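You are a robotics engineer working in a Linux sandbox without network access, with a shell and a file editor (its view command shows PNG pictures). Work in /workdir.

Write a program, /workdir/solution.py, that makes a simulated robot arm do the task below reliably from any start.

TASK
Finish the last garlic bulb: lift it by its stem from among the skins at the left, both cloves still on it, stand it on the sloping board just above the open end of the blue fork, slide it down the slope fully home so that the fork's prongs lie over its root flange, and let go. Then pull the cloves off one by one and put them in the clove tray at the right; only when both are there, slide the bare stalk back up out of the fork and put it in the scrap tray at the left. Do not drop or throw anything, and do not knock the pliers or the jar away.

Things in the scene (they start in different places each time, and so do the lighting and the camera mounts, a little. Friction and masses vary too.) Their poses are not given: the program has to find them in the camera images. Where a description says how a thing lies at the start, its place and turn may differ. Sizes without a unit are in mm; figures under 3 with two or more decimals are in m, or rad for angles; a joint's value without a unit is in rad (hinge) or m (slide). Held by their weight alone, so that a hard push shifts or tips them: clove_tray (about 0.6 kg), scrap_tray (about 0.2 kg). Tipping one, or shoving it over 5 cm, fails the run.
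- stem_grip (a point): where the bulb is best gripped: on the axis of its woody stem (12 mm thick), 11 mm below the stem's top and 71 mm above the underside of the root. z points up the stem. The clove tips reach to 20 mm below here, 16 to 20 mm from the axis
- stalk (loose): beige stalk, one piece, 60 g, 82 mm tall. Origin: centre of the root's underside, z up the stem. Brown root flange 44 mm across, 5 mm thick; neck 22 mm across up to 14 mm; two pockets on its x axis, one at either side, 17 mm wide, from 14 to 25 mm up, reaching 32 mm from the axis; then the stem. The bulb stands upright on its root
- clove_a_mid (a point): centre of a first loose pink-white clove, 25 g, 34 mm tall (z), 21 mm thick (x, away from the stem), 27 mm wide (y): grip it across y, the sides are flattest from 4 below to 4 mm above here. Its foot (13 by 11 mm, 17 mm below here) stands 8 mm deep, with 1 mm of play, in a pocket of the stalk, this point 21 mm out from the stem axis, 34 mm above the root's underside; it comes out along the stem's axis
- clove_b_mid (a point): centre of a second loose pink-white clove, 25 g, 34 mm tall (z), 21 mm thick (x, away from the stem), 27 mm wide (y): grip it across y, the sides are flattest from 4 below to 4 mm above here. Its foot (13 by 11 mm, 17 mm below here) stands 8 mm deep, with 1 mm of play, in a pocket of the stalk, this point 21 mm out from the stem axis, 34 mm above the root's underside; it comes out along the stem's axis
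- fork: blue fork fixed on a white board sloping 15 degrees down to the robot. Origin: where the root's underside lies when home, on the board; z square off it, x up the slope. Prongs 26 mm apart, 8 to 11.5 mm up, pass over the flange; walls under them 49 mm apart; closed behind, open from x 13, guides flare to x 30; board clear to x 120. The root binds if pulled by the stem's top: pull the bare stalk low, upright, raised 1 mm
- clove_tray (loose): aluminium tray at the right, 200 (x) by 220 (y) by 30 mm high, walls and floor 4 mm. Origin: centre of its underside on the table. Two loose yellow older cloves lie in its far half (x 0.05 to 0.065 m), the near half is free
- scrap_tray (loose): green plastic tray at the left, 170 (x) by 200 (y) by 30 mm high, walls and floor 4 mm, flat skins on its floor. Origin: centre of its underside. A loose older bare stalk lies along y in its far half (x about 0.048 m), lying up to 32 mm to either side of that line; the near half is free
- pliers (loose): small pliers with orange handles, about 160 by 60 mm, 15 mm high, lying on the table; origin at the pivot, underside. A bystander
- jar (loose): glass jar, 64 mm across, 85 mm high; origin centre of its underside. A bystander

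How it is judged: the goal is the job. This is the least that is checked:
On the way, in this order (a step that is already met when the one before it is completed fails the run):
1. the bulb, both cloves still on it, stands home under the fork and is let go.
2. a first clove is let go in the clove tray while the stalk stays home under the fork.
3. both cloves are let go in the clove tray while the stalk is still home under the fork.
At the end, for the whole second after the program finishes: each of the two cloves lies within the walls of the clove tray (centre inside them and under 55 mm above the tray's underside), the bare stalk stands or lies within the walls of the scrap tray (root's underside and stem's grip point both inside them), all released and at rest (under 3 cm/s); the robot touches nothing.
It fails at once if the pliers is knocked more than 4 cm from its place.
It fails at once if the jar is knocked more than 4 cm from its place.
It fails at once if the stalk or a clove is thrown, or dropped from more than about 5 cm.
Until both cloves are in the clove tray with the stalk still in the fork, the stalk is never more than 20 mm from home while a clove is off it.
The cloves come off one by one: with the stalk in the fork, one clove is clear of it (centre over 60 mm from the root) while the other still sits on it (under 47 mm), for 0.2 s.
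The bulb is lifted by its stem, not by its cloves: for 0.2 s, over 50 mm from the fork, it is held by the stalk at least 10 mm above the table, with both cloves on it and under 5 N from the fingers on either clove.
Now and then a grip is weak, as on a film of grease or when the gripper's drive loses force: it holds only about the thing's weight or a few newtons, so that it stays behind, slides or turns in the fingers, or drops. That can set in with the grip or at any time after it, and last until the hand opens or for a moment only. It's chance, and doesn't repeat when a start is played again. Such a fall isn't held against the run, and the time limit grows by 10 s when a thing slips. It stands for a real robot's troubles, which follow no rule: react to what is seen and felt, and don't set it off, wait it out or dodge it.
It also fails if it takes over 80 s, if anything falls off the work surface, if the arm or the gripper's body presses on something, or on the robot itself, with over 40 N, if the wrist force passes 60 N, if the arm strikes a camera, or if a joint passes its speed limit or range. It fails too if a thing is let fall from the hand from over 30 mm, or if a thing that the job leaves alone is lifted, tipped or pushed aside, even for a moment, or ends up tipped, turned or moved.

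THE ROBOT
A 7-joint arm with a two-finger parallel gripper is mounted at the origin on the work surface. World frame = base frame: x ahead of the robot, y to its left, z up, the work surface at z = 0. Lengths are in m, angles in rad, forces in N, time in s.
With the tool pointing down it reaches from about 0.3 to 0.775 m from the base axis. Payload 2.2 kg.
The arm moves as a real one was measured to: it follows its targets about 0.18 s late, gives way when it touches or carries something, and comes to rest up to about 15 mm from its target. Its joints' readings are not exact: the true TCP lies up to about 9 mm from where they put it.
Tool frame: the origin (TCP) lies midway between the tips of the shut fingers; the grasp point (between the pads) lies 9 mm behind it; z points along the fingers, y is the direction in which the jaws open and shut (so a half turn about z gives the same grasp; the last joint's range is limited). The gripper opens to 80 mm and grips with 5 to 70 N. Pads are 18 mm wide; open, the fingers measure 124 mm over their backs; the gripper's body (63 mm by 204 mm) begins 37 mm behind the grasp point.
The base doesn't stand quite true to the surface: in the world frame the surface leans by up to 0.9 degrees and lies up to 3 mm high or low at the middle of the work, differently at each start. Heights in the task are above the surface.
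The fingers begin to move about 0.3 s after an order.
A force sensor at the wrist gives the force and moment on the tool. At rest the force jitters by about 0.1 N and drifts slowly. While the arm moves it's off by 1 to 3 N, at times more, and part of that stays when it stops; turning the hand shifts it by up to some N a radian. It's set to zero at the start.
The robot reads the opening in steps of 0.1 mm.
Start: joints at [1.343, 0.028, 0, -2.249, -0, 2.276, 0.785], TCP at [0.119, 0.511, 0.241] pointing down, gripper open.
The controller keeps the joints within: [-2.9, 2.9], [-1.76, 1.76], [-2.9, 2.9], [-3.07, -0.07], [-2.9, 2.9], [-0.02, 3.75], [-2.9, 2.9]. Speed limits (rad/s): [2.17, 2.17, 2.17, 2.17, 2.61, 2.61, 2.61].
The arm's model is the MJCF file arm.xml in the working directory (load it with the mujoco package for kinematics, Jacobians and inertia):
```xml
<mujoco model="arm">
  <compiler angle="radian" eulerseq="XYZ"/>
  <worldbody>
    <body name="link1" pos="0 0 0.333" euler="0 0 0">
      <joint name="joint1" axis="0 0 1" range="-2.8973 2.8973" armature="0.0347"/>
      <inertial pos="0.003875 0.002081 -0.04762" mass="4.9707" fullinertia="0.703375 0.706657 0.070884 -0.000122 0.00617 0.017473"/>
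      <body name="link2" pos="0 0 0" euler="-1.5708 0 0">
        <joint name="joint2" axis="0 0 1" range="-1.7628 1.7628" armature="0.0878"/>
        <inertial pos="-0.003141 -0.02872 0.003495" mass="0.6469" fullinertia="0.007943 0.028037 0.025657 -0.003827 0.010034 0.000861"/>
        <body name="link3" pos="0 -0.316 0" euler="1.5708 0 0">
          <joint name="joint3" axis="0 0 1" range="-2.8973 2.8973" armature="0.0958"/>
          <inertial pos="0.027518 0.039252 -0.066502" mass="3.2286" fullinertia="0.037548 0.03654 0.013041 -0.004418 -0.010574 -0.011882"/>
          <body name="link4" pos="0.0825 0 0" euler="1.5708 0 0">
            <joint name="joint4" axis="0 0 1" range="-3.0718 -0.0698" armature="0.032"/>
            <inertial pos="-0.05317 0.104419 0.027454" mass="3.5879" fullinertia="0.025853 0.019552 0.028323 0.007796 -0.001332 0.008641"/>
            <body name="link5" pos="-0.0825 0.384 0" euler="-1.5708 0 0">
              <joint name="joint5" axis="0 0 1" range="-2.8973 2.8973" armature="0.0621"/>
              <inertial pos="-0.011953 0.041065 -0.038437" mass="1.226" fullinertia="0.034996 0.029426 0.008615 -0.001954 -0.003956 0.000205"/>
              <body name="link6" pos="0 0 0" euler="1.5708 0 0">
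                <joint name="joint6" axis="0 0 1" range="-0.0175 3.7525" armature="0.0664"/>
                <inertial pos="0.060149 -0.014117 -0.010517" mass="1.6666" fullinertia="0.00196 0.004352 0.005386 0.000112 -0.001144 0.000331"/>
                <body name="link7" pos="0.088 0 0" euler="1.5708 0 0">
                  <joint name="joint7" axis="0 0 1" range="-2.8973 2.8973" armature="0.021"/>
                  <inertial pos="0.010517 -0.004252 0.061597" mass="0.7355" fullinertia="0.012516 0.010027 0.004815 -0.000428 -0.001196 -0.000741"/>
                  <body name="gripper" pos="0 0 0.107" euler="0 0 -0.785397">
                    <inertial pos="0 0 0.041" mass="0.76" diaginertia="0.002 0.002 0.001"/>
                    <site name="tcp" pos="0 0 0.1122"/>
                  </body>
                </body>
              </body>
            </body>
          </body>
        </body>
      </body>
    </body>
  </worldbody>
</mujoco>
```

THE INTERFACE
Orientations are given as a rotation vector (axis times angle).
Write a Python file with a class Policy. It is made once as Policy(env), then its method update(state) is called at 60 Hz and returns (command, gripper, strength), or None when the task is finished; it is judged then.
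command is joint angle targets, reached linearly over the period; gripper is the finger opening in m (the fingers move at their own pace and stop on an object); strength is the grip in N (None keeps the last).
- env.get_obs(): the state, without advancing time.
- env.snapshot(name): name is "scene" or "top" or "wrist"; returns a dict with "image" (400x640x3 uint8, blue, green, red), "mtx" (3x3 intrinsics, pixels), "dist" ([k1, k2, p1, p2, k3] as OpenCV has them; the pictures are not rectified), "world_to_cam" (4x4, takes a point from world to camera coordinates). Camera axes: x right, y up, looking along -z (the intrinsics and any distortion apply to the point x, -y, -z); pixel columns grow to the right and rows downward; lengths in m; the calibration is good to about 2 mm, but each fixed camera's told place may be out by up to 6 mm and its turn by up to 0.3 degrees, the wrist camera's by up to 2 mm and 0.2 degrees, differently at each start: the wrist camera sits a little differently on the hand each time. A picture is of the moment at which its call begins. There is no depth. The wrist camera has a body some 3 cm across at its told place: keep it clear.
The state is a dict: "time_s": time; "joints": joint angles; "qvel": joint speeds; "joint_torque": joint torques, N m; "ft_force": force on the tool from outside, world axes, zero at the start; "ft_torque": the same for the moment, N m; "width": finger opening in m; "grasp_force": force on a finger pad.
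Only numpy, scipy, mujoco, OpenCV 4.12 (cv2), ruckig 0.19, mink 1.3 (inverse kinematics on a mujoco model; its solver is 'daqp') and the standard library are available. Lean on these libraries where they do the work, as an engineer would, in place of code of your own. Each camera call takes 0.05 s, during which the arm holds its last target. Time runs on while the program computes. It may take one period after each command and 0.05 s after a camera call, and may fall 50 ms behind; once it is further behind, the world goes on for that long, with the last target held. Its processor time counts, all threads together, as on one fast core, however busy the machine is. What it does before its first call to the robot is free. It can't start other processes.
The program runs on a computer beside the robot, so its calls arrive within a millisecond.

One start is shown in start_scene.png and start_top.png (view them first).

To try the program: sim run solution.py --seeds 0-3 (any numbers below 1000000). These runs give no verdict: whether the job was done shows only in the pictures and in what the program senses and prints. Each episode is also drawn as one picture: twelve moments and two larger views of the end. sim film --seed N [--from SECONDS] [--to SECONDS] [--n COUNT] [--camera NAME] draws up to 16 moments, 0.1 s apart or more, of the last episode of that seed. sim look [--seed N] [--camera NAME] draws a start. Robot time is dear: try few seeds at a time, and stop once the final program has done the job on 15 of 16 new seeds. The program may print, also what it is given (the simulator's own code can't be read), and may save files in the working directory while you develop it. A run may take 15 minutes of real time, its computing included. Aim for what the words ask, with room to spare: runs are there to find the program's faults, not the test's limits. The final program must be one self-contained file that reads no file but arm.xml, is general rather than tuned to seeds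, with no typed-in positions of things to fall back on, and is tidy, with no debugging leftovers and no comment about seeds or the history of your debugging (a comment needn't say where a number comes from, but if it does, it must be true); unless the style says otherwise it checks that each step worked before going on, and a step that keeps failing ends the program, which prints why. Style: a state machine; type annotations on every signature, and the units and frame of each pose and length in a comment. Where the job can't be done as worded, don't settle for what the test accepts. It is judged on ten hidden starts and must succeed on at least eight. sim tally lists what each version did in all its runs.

View /workdir/start_scene.png

View /workdir/start_top.png

```bash
cd /workdir; ls -la; sim --help; nproc; python -V; python -c "import matplotlib; print(matplotlib.__version__)"
```

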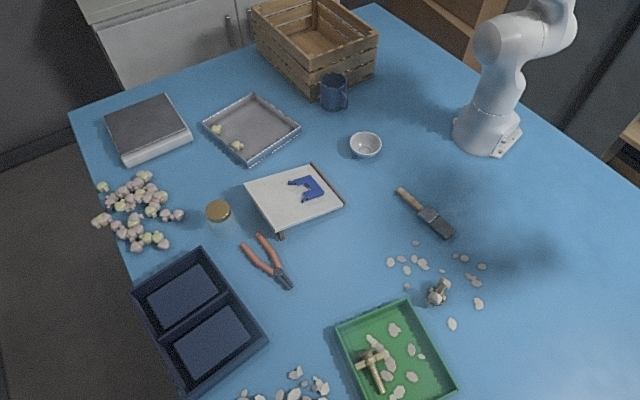

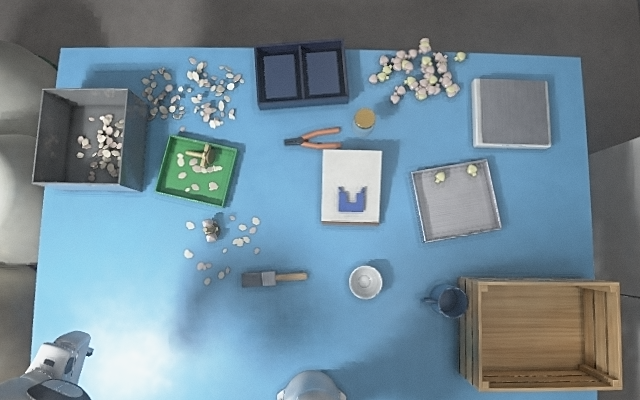

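```text
total 764
drwxr-xr-x  3 agent agent   4096 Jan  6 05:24 .
drwxr-xr-x 23 root  root    4096 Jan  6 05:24 ..
-rw-r--r--  1 agent agent   2543 Jan  1  1970 arm.xml
drwxr-xr-x  2 agent agent   4096 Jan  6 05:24 pics
-rw-r--r--  1 agent agent 406400 Jan  1  1970 start_scene.png
-rw-r--r--  1 agent agent 354866 Jan  1  1970 start_top.png
usage: sim [-h] {run,look,film,tally} ...

positional arguments:
  {run,look,film,tally}

options:
  -h, --help            show this help message and exit
4
Python 3.13.15
Traceback (most recent call last):
  File "<string>", line 1, in <module>
    import matplotlib; print(matplotlib.__version__)
    ^^^^^^^^^^^^^^^^^
ModuleNotFoundError: No module named 'matplotlib'
```

```bash
cd /workdir; ls pics; for c in run look film tally; do sim $c --help; done; sim tally; sim look --seed 1; sim look --seed 2 --camera top;  sim look --seed 1 --camera wrist; ls -la pics
```

```text
usage: sim run [-h] [--seeds SEEDS] [--film] program

positional arguments:
  program

options:
  -h, --help     show this help message and exit
  --seeds SEEDS
  --film
usage: sim look [-h] [--seed SEED] [--camera CAMERA]

options:
  -h, --help       show this help message and exit
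  --seed SEED
  --camera CAMERA
usage: sim film [-h] [--seed SEED] [--from START] [--to STOP] [--n N]
                [--camera CAMERA]

options:
  -h, --help       show this help message and exit
  --seed SEED
  --from START
  --to STOP
  --n N
  --camera CAMERA
usage: sim tally [-h] [program]

positional arguments:
  program

options:
  -h, --help  show this help message and exit
no runs yet
picture: /workdir/pics/look_1.png
picture: /workdir/pics/look_2.png
picture: /workdir/pics/look_3.png
total 1040
drwxr-xr-x 2 agent agent   4096 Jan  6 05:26 .
drwxr-xr-x 3 agent agent   4096 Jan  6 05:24 ..
-rw-r--r-- 1 agent agent 412823 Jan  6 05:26 look_1.png
-rw-r--r-- 1 agent agent 352242 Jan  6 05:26 look_2.png
-rw-r--r-- 1 agent agent 290354 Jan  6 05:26 look_3.png
```

View /workdir/pics/look_1.png

View /workdir/pics/look_2.png

View /workdir/pics/look_3.png

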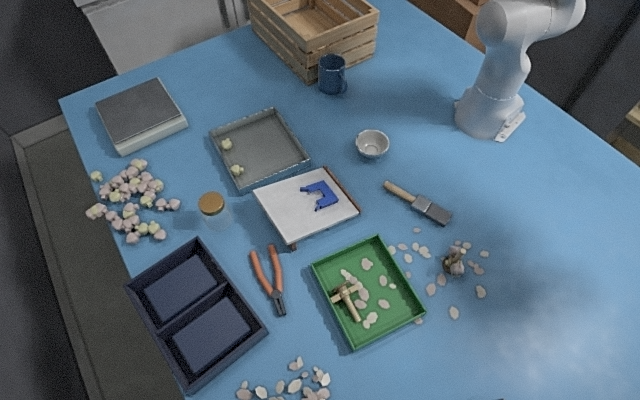

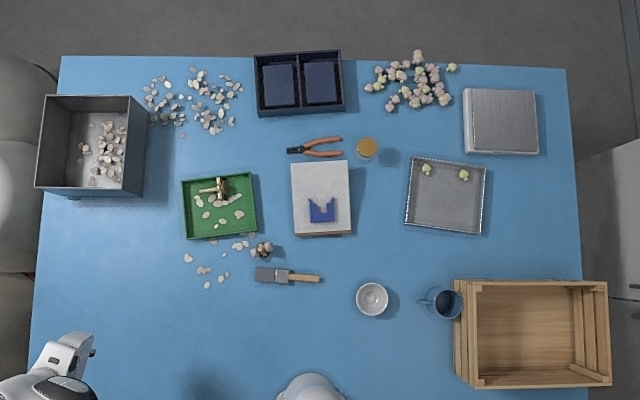

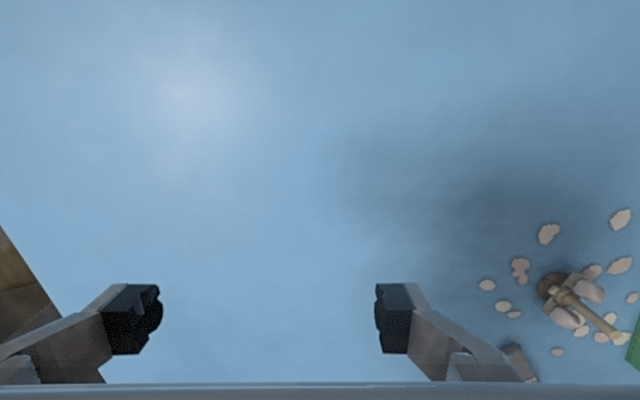

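```bash
cd /workdir; mkdir -p dev data; cat > dev/probe0.py <<'E'
import numpy as np, pickle, time, mujoco
class Policy:
    def __init__(s, env):
        s.env=env
        d={n:env.snapshot(n) for n in ('scene','top','wrist')}
        d['obs']=env.get_obs()
        np.set_printoptions(precision=4,suppress=True)
        m=mujoco.MjModel.from_xml_path('arm.xml');da=mujoco.MjData(m);da.qpos[:]=d['obs']['joints'];mujoco.mj_kinematics(m,da)
        T=np.eye(4);T[:3,:3]=da.site_xmat[0].reshape(3,3);T[:3,3]=da.site_xpos[0]
        for n in ('scene','top','wrist'):
            print(n,d[n]['mtx'].ravel(),d[n]['dist'],'\n',np.linalg.inv(d[n]['world_to_cam']))
        print(T,'\n',np.linalg.inv(T)@np.linalg.inv(d['wrist']['world_to_cam']))
        print(d['obs'])
        pickle.dump(d,open(f'data/start_{time.time_ns()}.pkl','wb'))
    def update(s,st): return None
E
sim run dev/probe0.py --seeds 0-1; ls data pics
```

```text
seed 0: ran (1.45 s)
  peaks (forces smoothed over 0.04 s; joint_speed as a share of its limit): {'wrist_N': 0.03, 'joint_speed': 0.0}
  printed:
    scene [373.2757   0.     322.4799   0.     373.2757 200.562    0.       0.
       1.    ] [-0.0501  0.      0.      0.      0.    ] 
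     [[-0.8474 -0.4455  0.2887  0.8065]
     [ 0.5307 -0.7236  0.4413  0.3855]
     [ 0.0123  0.5272  0.8497  0.824 ]
     [ 0.      0.      0.      1.    ]]
    top [424.1158   0.     321.9863   0.     424.1158 193.6217   0.       0.
       1.    ] [-0.0641  0.      0.      0.      0.    ] 
     [[-0.0073  0.9882 -0.153   0.3892]
     [-1.     -0.0082 -0.0053 -0.0299]
     [-0.0065  0.1529  0.9882  1.2019]
     [ 0.      0.      0.      1.    ]]
    wrist [289.5059   0.     319.0468   0.     289.5059 199.1691   0.       0.
       1.    ] [0.0178 0.     0.     0.     0.    ] 
     [[ 0.9741  0.2135  0.0745  0.1512]
     [-0.2261  0.9197  0.321   0.5773]
     [-0.     -0.3295  0.9442  0.3302]
     [ 0.      0.      0.      1.    ]]
    [[ 0.2258  0.9742 -0.0009  0.1185]
     [ 0.9742 -0.2258 -0.004   0.5112]
     [-0.0041 -0.     -1.      0.239 ]
     [ 0.      0.      0.      1.    ]] 
     [[-0.0003  0.9455  0.3256  0.0714]
     [ 1.      0.0003  0.0001  0.0169]
     [-0.      0.3256 -0.9455 -0.0915]
     [ 0.      0.      0.      1.    ]]
    {'time_s': 0.15, 'joints': array([ 1.3429,  0.032 ,  0.0001, -2.2484, -0.    ,  2.2763,  0.7854]), 'qvel': array([-0.0011,  0.0001,  0.0005,  0.    ,  0.0017,  0.0019, -0.0007]), 'joint_torque': array([ -0.0471, -30.0349,  -0.0601,  21.1595,   0.4423,   2.3594,
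            -0.0928]), 'ft_force': array([-0.0213,  0.1114, -0.0696]), 'ft_torque': array([ 0.0009, -0.0042, -0.0014]), 'grasp_force': 0.0, 'width': 0.08051799999999999}
seed 1: ran (1.45 s)
  peaks (forces smoothed over 0.04 s; joint_speed as a share of its limit): {'wrist_N': 0.05, 'joint_speed': 0.0}
  printed:
    scene [373.2757   0.     322.4799   0.     373.2757 200.562    0.       0.
       1.    ] [-0.0501  0.      0.      0.      0.    ] 
     [[-0.8237 -0.4725  0.3134  0.8188]
     [ 0.5668 -0.7001  0.4342  0.3716]
     [ 0.0142  0.5353  0.8445  0.776 ]
     [ 0.      0.      0.      1.    ]]
    top [424.1158   0.     321.9863   0.     424.1158 193.6217   0.       0.
       1.    ] [-0.0641  0.      0.      0.      0.    ] 
     [[-0.02    0.9885 -0.1496  0.3865]
     [-0.9998 -0.0202  0.0001 -0.0083]
     [-0.0029  0.1496  0.9887  1.2224]
     [ 0.      0.      0.      1.    ]]
    wrist [289.5059   0.     319.0468   0.     289.5059 199.1691   0.       0.
       1.    ] [0.0178 0.     0.     0.     0.    ] 
     [[ 0.9741  0.2135  0.0745  0.1512]
     [-0.2261  0.9197  0.321   0.5773]
     [-0.     -0.3295  0.9442  0.3302]
     [ 0.      0.      0.      1.    ]]
    [[ 0.2258  0.9742 -0.0009  0.1185]
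     [ 0.9742 -0.2258 -0.004   0.5112]
     [-0.0041 -0.     -1.      0.239 ]
     [ 0.      0.      0.      1.    ]] 
     [[-0.0003  0.9455  0.3256  0.0714]
     [ 1.      0.0003  0.0001  0.0169]
     [ 0.      0.3256 -0.9455 -0.0915]
     [ 0.      0.      0.      1.    ]]
    {'time_s': 0.15, 'joints': array([ 1.3429,  0.032 ,  0.0001, -2.2484, -0.    ,  2.2763,  0.7854]), 'qvel': array([-0.0003, -0.0014, -0.001 ,  0.0006, -0.0009,  0.0009,  0.0006]), 'joint_torque': array([ -0.343 , -29.7533,  -0.2676,  21.1995,   0.4991,   2.3804,
            -0.0334]), 'ft_force': array([ 0.0701, -0.0106,  0.0374]), 'ft_torque': array([-0.0029,  0.0032, -0.0046]), 'grasp_force': 0.0, 'width': 0.08051799999999999}
2 run
data:
start_1799213208610285569.pkl
start_1799213209400999597.pkl

pics:
look_1.png
look_2.png
look_3.png
```

```bash
cd /workdir; sim run dev/probe0.py --seeds 2-7 | grep seed; cat > dev/rect.py <<'E'
import numpy as np, pickle, glob, cv2
def proj(s,P):
    T=s['world_to_cam'];c=(P@T[:3,:3].T+T[:3,3])*[1,-1,-1]
    x=c[...,:2]/c[...,2:];x=x*(1+s['dist'][0]*(x**2).sum(-1,keepdims=True))
    return x*[s['mtx'][0,0],s['mtx'][1,1]]+s['mtx'][:2,2]
def rect(s,z,x0=0.25,x1=0.75,y0=-0.5,y1=0.45,r=0.001):
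    X,Y=np.meshgrid(np.arange(x1,x0,-r),np.arange(y1,y0,-r),indexing='ij')
    uv=proj(s,np.stack([X,Y,X*0+z],-1)).astype(np.float32)
    return cv2.remap(s['image'],uv[...,0],uv[...,1],cv2.INTER_CUBIC)
if __name__=='__main__':
    ims=[rect(pickle.load(open(f,'rb'))['top'],0.02) for f in sorted(glob.glob('data/start_*'))]
    cv2.imwrite('pics/a.png',np.vstack([np.hstack(ims[i:i+2]) for i in range(0,8,2)]))
E
python dev/rect.py
```

View /workdir/pics/a.png

```text
seed 2: ran (1.45 s)
seed 3: ran (1.45 s)
seed 4: ran (1.45 s)
seed 5: ran (1.45 s)
seed 6: ran (1.45 s)
seed 7: ran (1.45 s)
```

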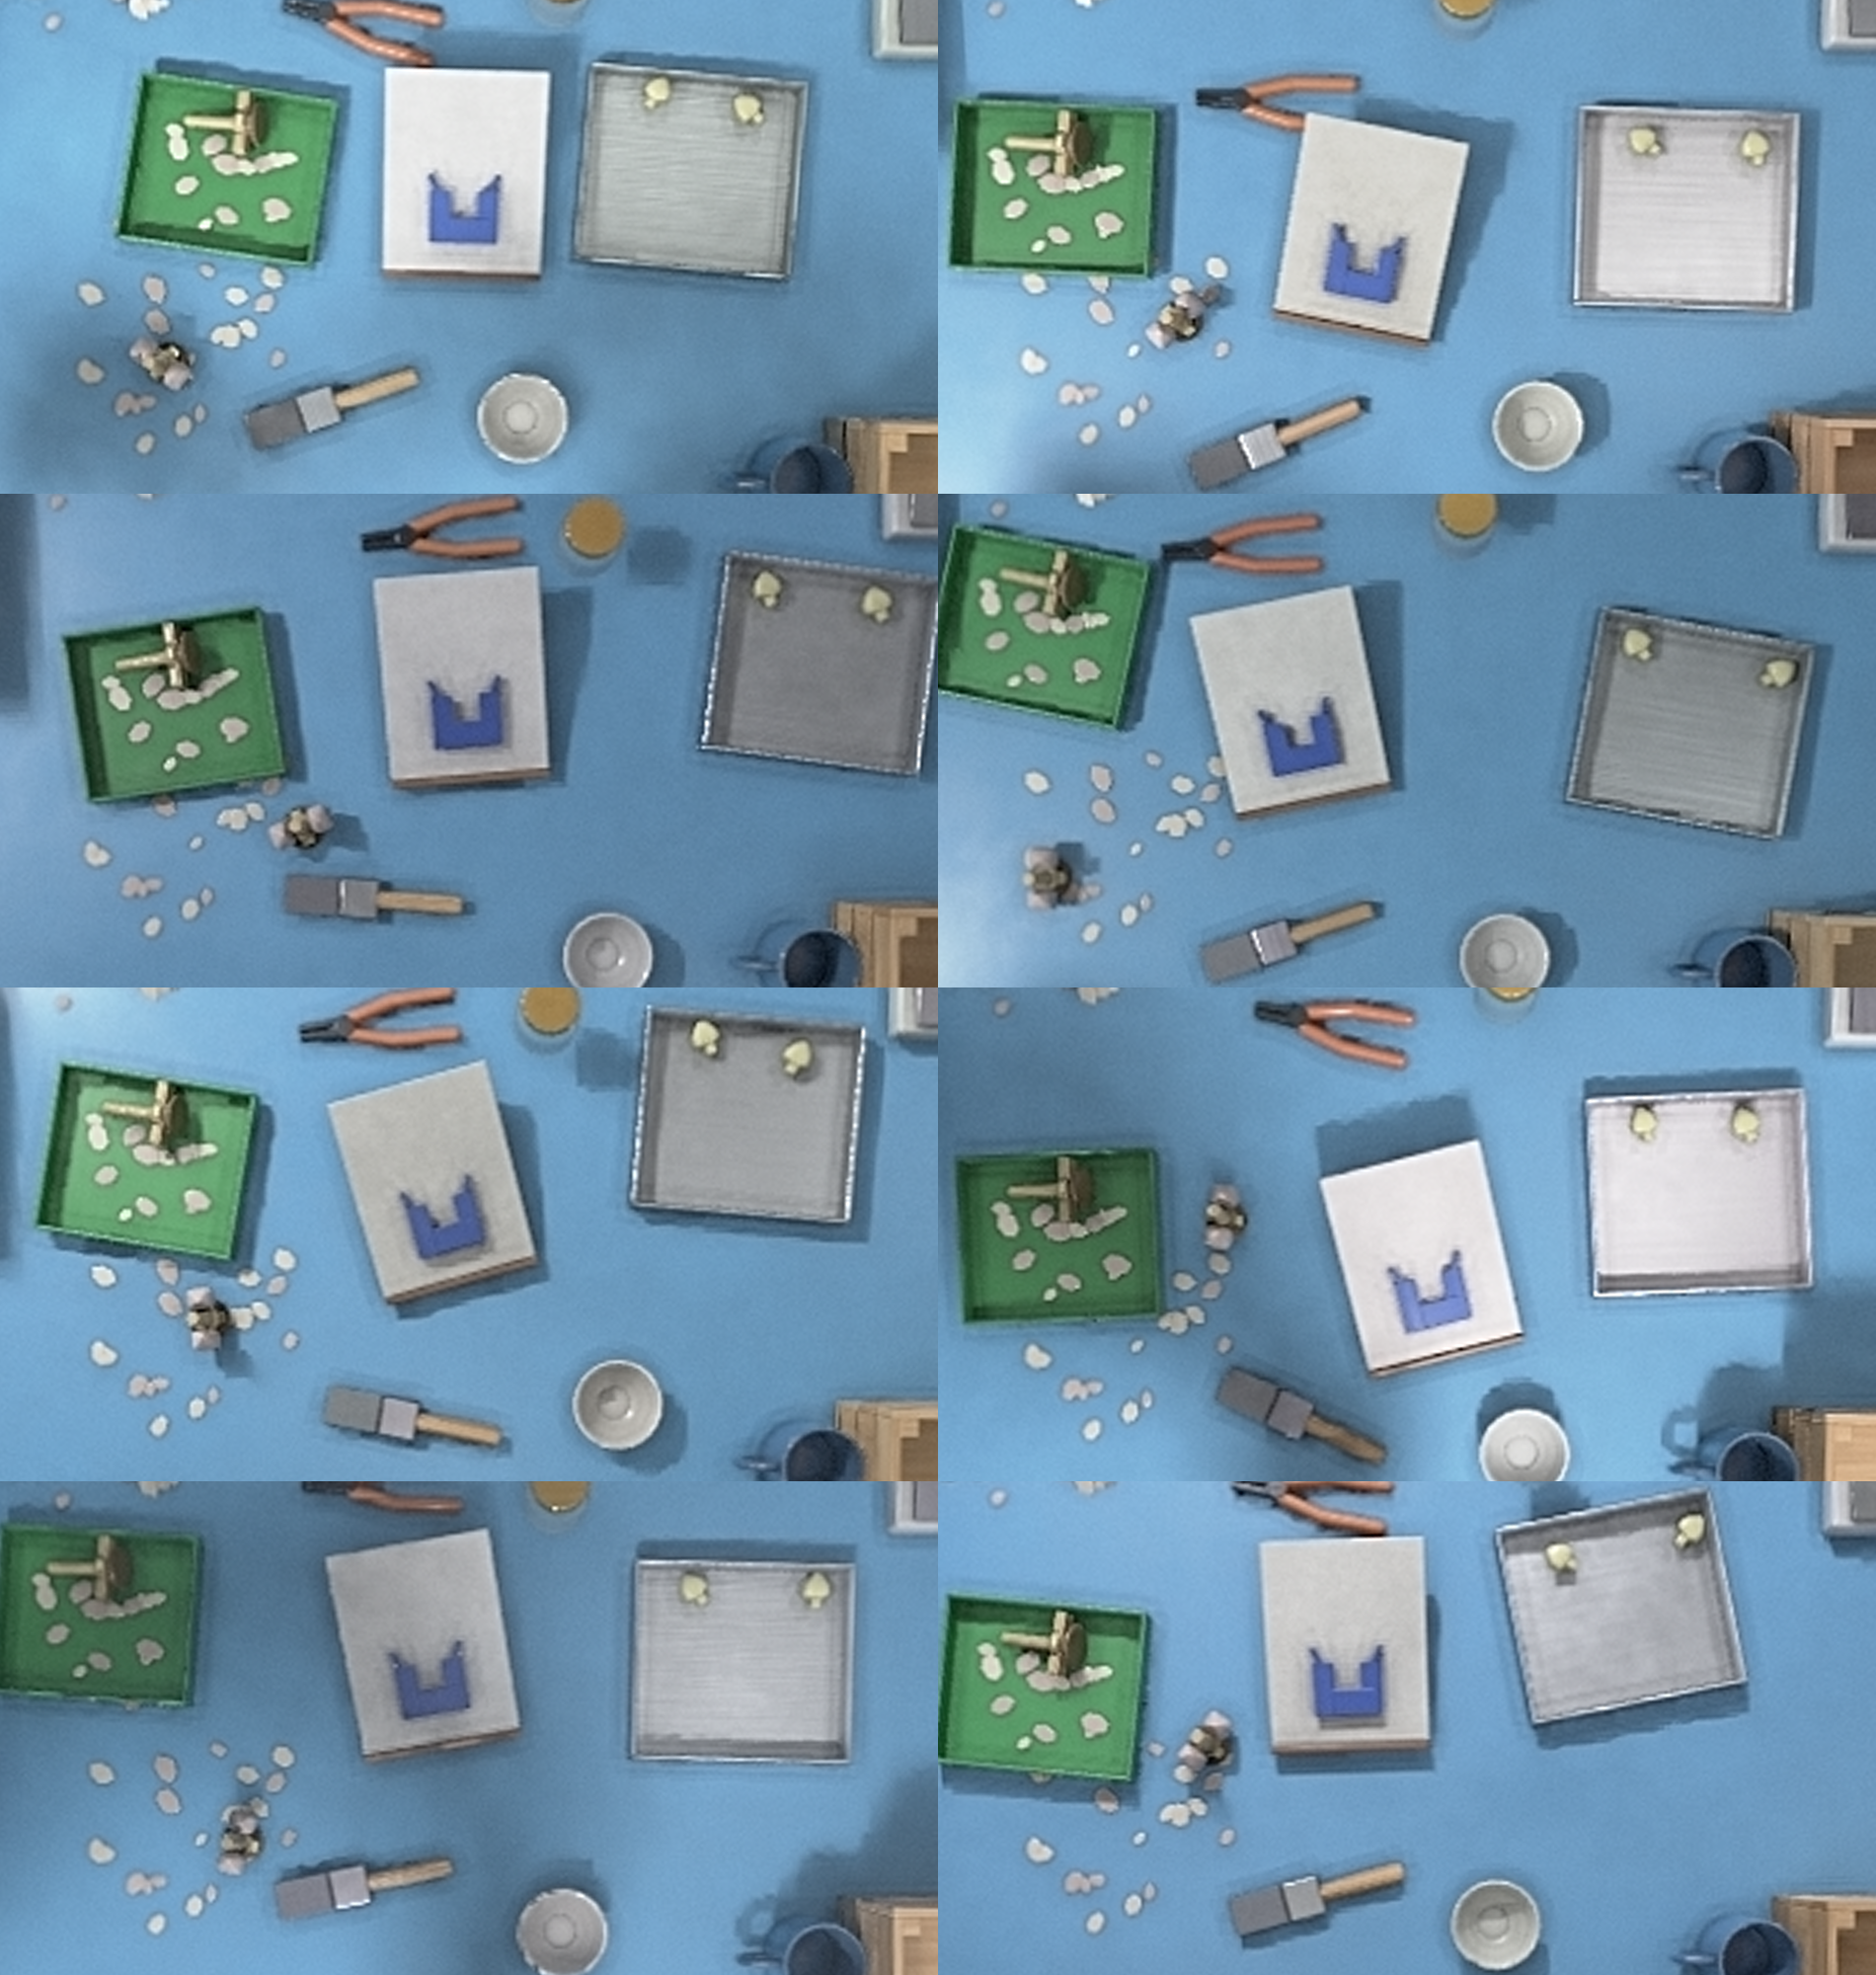

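```bash
cd /workdir; cat > dev/probe1.py <<'E'
import numpy as np, pickle, time, mujoco, mink
from scipy.spatial.transform import Rotation as Rot, Slerp
def down(yaw,pitch=0):
    return (Rot.from_euler('z',yaw)*Rot.from_euler('y',pitch)*Rot.from_euler('x',np.pi)).as_matrix()
class Policy:
    def __init__(s, env):
        s.env=env
        s.m=mujoco.MjModel.from_xml_path('arm.xml')
        s.cfg=mink.Configuration(s.m); s.task=mink.FrameTask('tcp','site',1.,0.3); s.post=mink.PostureTask(s.m,1e-3)
        s.st=env.get_obs(); s.q=s.st['joints'].copy(); s.cfg.update(s.q); s.post.set_target(s.q)
        T=s.cfg.get_transform_frame_to_world('tcp','site').as_matrix(); s.p=T[:3,3]; s.R=T[:3,:3]
        s.log=[]; s.shots=[]; s.w=0.08; s.g=s.run()
    def ik(s,p,R):
        s.task.set_target(mink.SE3.from_rotation_and_translation(mink.SO3.from_matrix(R),p))
        for i in range(2):
            s.cfg.integrate_inplace(mink.solve_ik(s.cfg,[s.task,s.post],1.,'daqp',1e-6),1.)
        s.q=s.cfg.q.copy()
    def move(s,p,R,T,wait=1.0):
        p0=s.p;sl=Slerp([0,1],Rot.from_matrix([s.R,R]));n=int(T*60);p=np.array(p)
        for i in range(1,n+1):
            u=i/n;u=u**3*(10-15*u+6*u*u)
            s.ik(p0+(p-p0)*u,sl(min(u,1)).as_matrix()); yield
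        s.p,s.R=p,R
        for i in range(int(wait*60)): yield
    def shot(s):
        d=s.env.snapshot('wrist'); d['obs']=s.st; s.shots.append(d)
    def run(s):
        s.shot()
        yield from s.move([0.36,0.283,0.18],down(0.7),1.5); s.shot()
        yield from s.move([0.381,0.283,0.11],down(0.7),0.8); s.shot()
        yield from s.move([0.381,0.283,0.11],down(-0.7),1.5); s.shot()
        s.w=0.0
        yield from s.move([0.381,0.283,0.11],down(-0.7,0.5),1.); s.shot()
        s.w=0.03
        yield from s.move([0.54,-0.02,0.22],down(0),1.5); s.shot()
        yield from s.move([0.55,-0.02,0.13],down(0,-0.26),1.); s.shot()
        yield from s.move([0.53,-0.02,0.09],down(0,-0.26),1.); s.shot()
        yield from s.move([0.54,-0.02,0.13],down(1.57,0),1.8); s.shot()
        yield from s.move([0.55,-0.02,0.13],down(1.57,0),1.)
        yield from s.move([0.55,-0.01,0.13],down(1.57,0),1.)
        yield from s.move([0.55,-0.01,0.14],down(1.57,0),1.)
        yield from s.move([0.54,-0.02,0.13],down(1.57,0),1.)
        pickle.dump((s.log,s.shots),open('data/p1.pkl','wb'))
    def update(s,st):
        s.st=st
        try: next(s.g)
        except StopIteration: return None
        s.log.append((st,s.q.copy()))
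        return s.q,s.w,20
E
sim run dev/probe1.py --seeds 0
cat > dev/plot.py <<'E'
import numpy as np, cv2
def plot(t,panels,path,W=1600,H=200):
    out=[]
    cols=[(0,0,220),(0,160,0),(220,0,0),(0,160,200),(200,0,200),(200,160,0),(0,0,0)]
    for name,Y in panels:
        Y=np.asarray(Y).reshape(len(t),-1);im=np.full((H,W,3),255,np.uint8);lo,hi=Y.min(),Y.max()+1e-9
        X=(t-t[0])/(t[-1]-t[0])*(W-1);f=lambda y:(H-8)-(y-lo)/(hi-lo)*(H-16)
        for k in range(int(np.ceil(t[0])),int(t[-1])+1):
            x=int((k-t[0])/(t[-1]-t[0])*(W-1));cv2.line(im,(x,0),(x,H),(225,225,225));cv2.putText(im,str(k),(x,H-3),0,.35,(0,0,0))
        cv2.line(im,(0,int(f(0))),(W,int(f(0))),(150,150,150))
        for j in range(Y.shape[1]): cv2.polylines(im,[np.c_[X,f(Y[:,j])].astype(np.int32)],False,cols[j%7],1,cv2.LINE_AA)
        cv2.putText(im,f'{name} [{lo:.4g},{hi:.4g}]',(5,14),0,.5,(0,0,0));im[-1]=0;out.append(im)
    cv2.imwrite(path,np.vstack(out))
E
cat > dev/an1.py <<'E'
import pickle,numpy as np,cv2,mujoco
from plot import plot
log,shots=pickle.load(open('data/p1.pkl','rb'))
m=mujoco.MjModel.from_xml_path('arm.xml');d=mujoco.MjData(m)
def fk(q):
    d.qpos[:]=q;mujoco.mj_kinematics(m,d);return d.site_xpos[0].copy()
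t=np.array([l[0]['time_s'] for l in log]);q=np.array([l[0]['joints'] for l in log]);c=np.array([l[1] for l in log])
P=np.array([fk(x) for x in q]);C=np.array([fk(x) for x in c])
plot(t,[('cmd',C),('err mm',np.clip(1e3*(P-C),-20,20)),('qerr',np.clip(q-c,-.05,.05)),('F',[l[0]['ft_force'] for l in log]),('w',[l[0]['width'] for l in log]),('qv',np.clip([l[0]['qvel'] for l in log],-.1,.1))],'pics/a.png')
cv2.imwrite('pics/b.png',np.vstack([np.hstack([s['image'] for s in shots[i:i+3]]) for i in (0,3,6)]))
E
python dev/an1.py
```

View /workdir/pics/a.png

View /workdir/pics/b.png

```text
seed 0: ran (27.85 s)
  peaks (forces smoothed over 0.04 s; joint_speed as a share of its limit): {'wrist_N': 1.41, 'joint_speed': 0.63}
seed 0 drawn, picture: /workdir/pics/film_9_0.png
1 run
```

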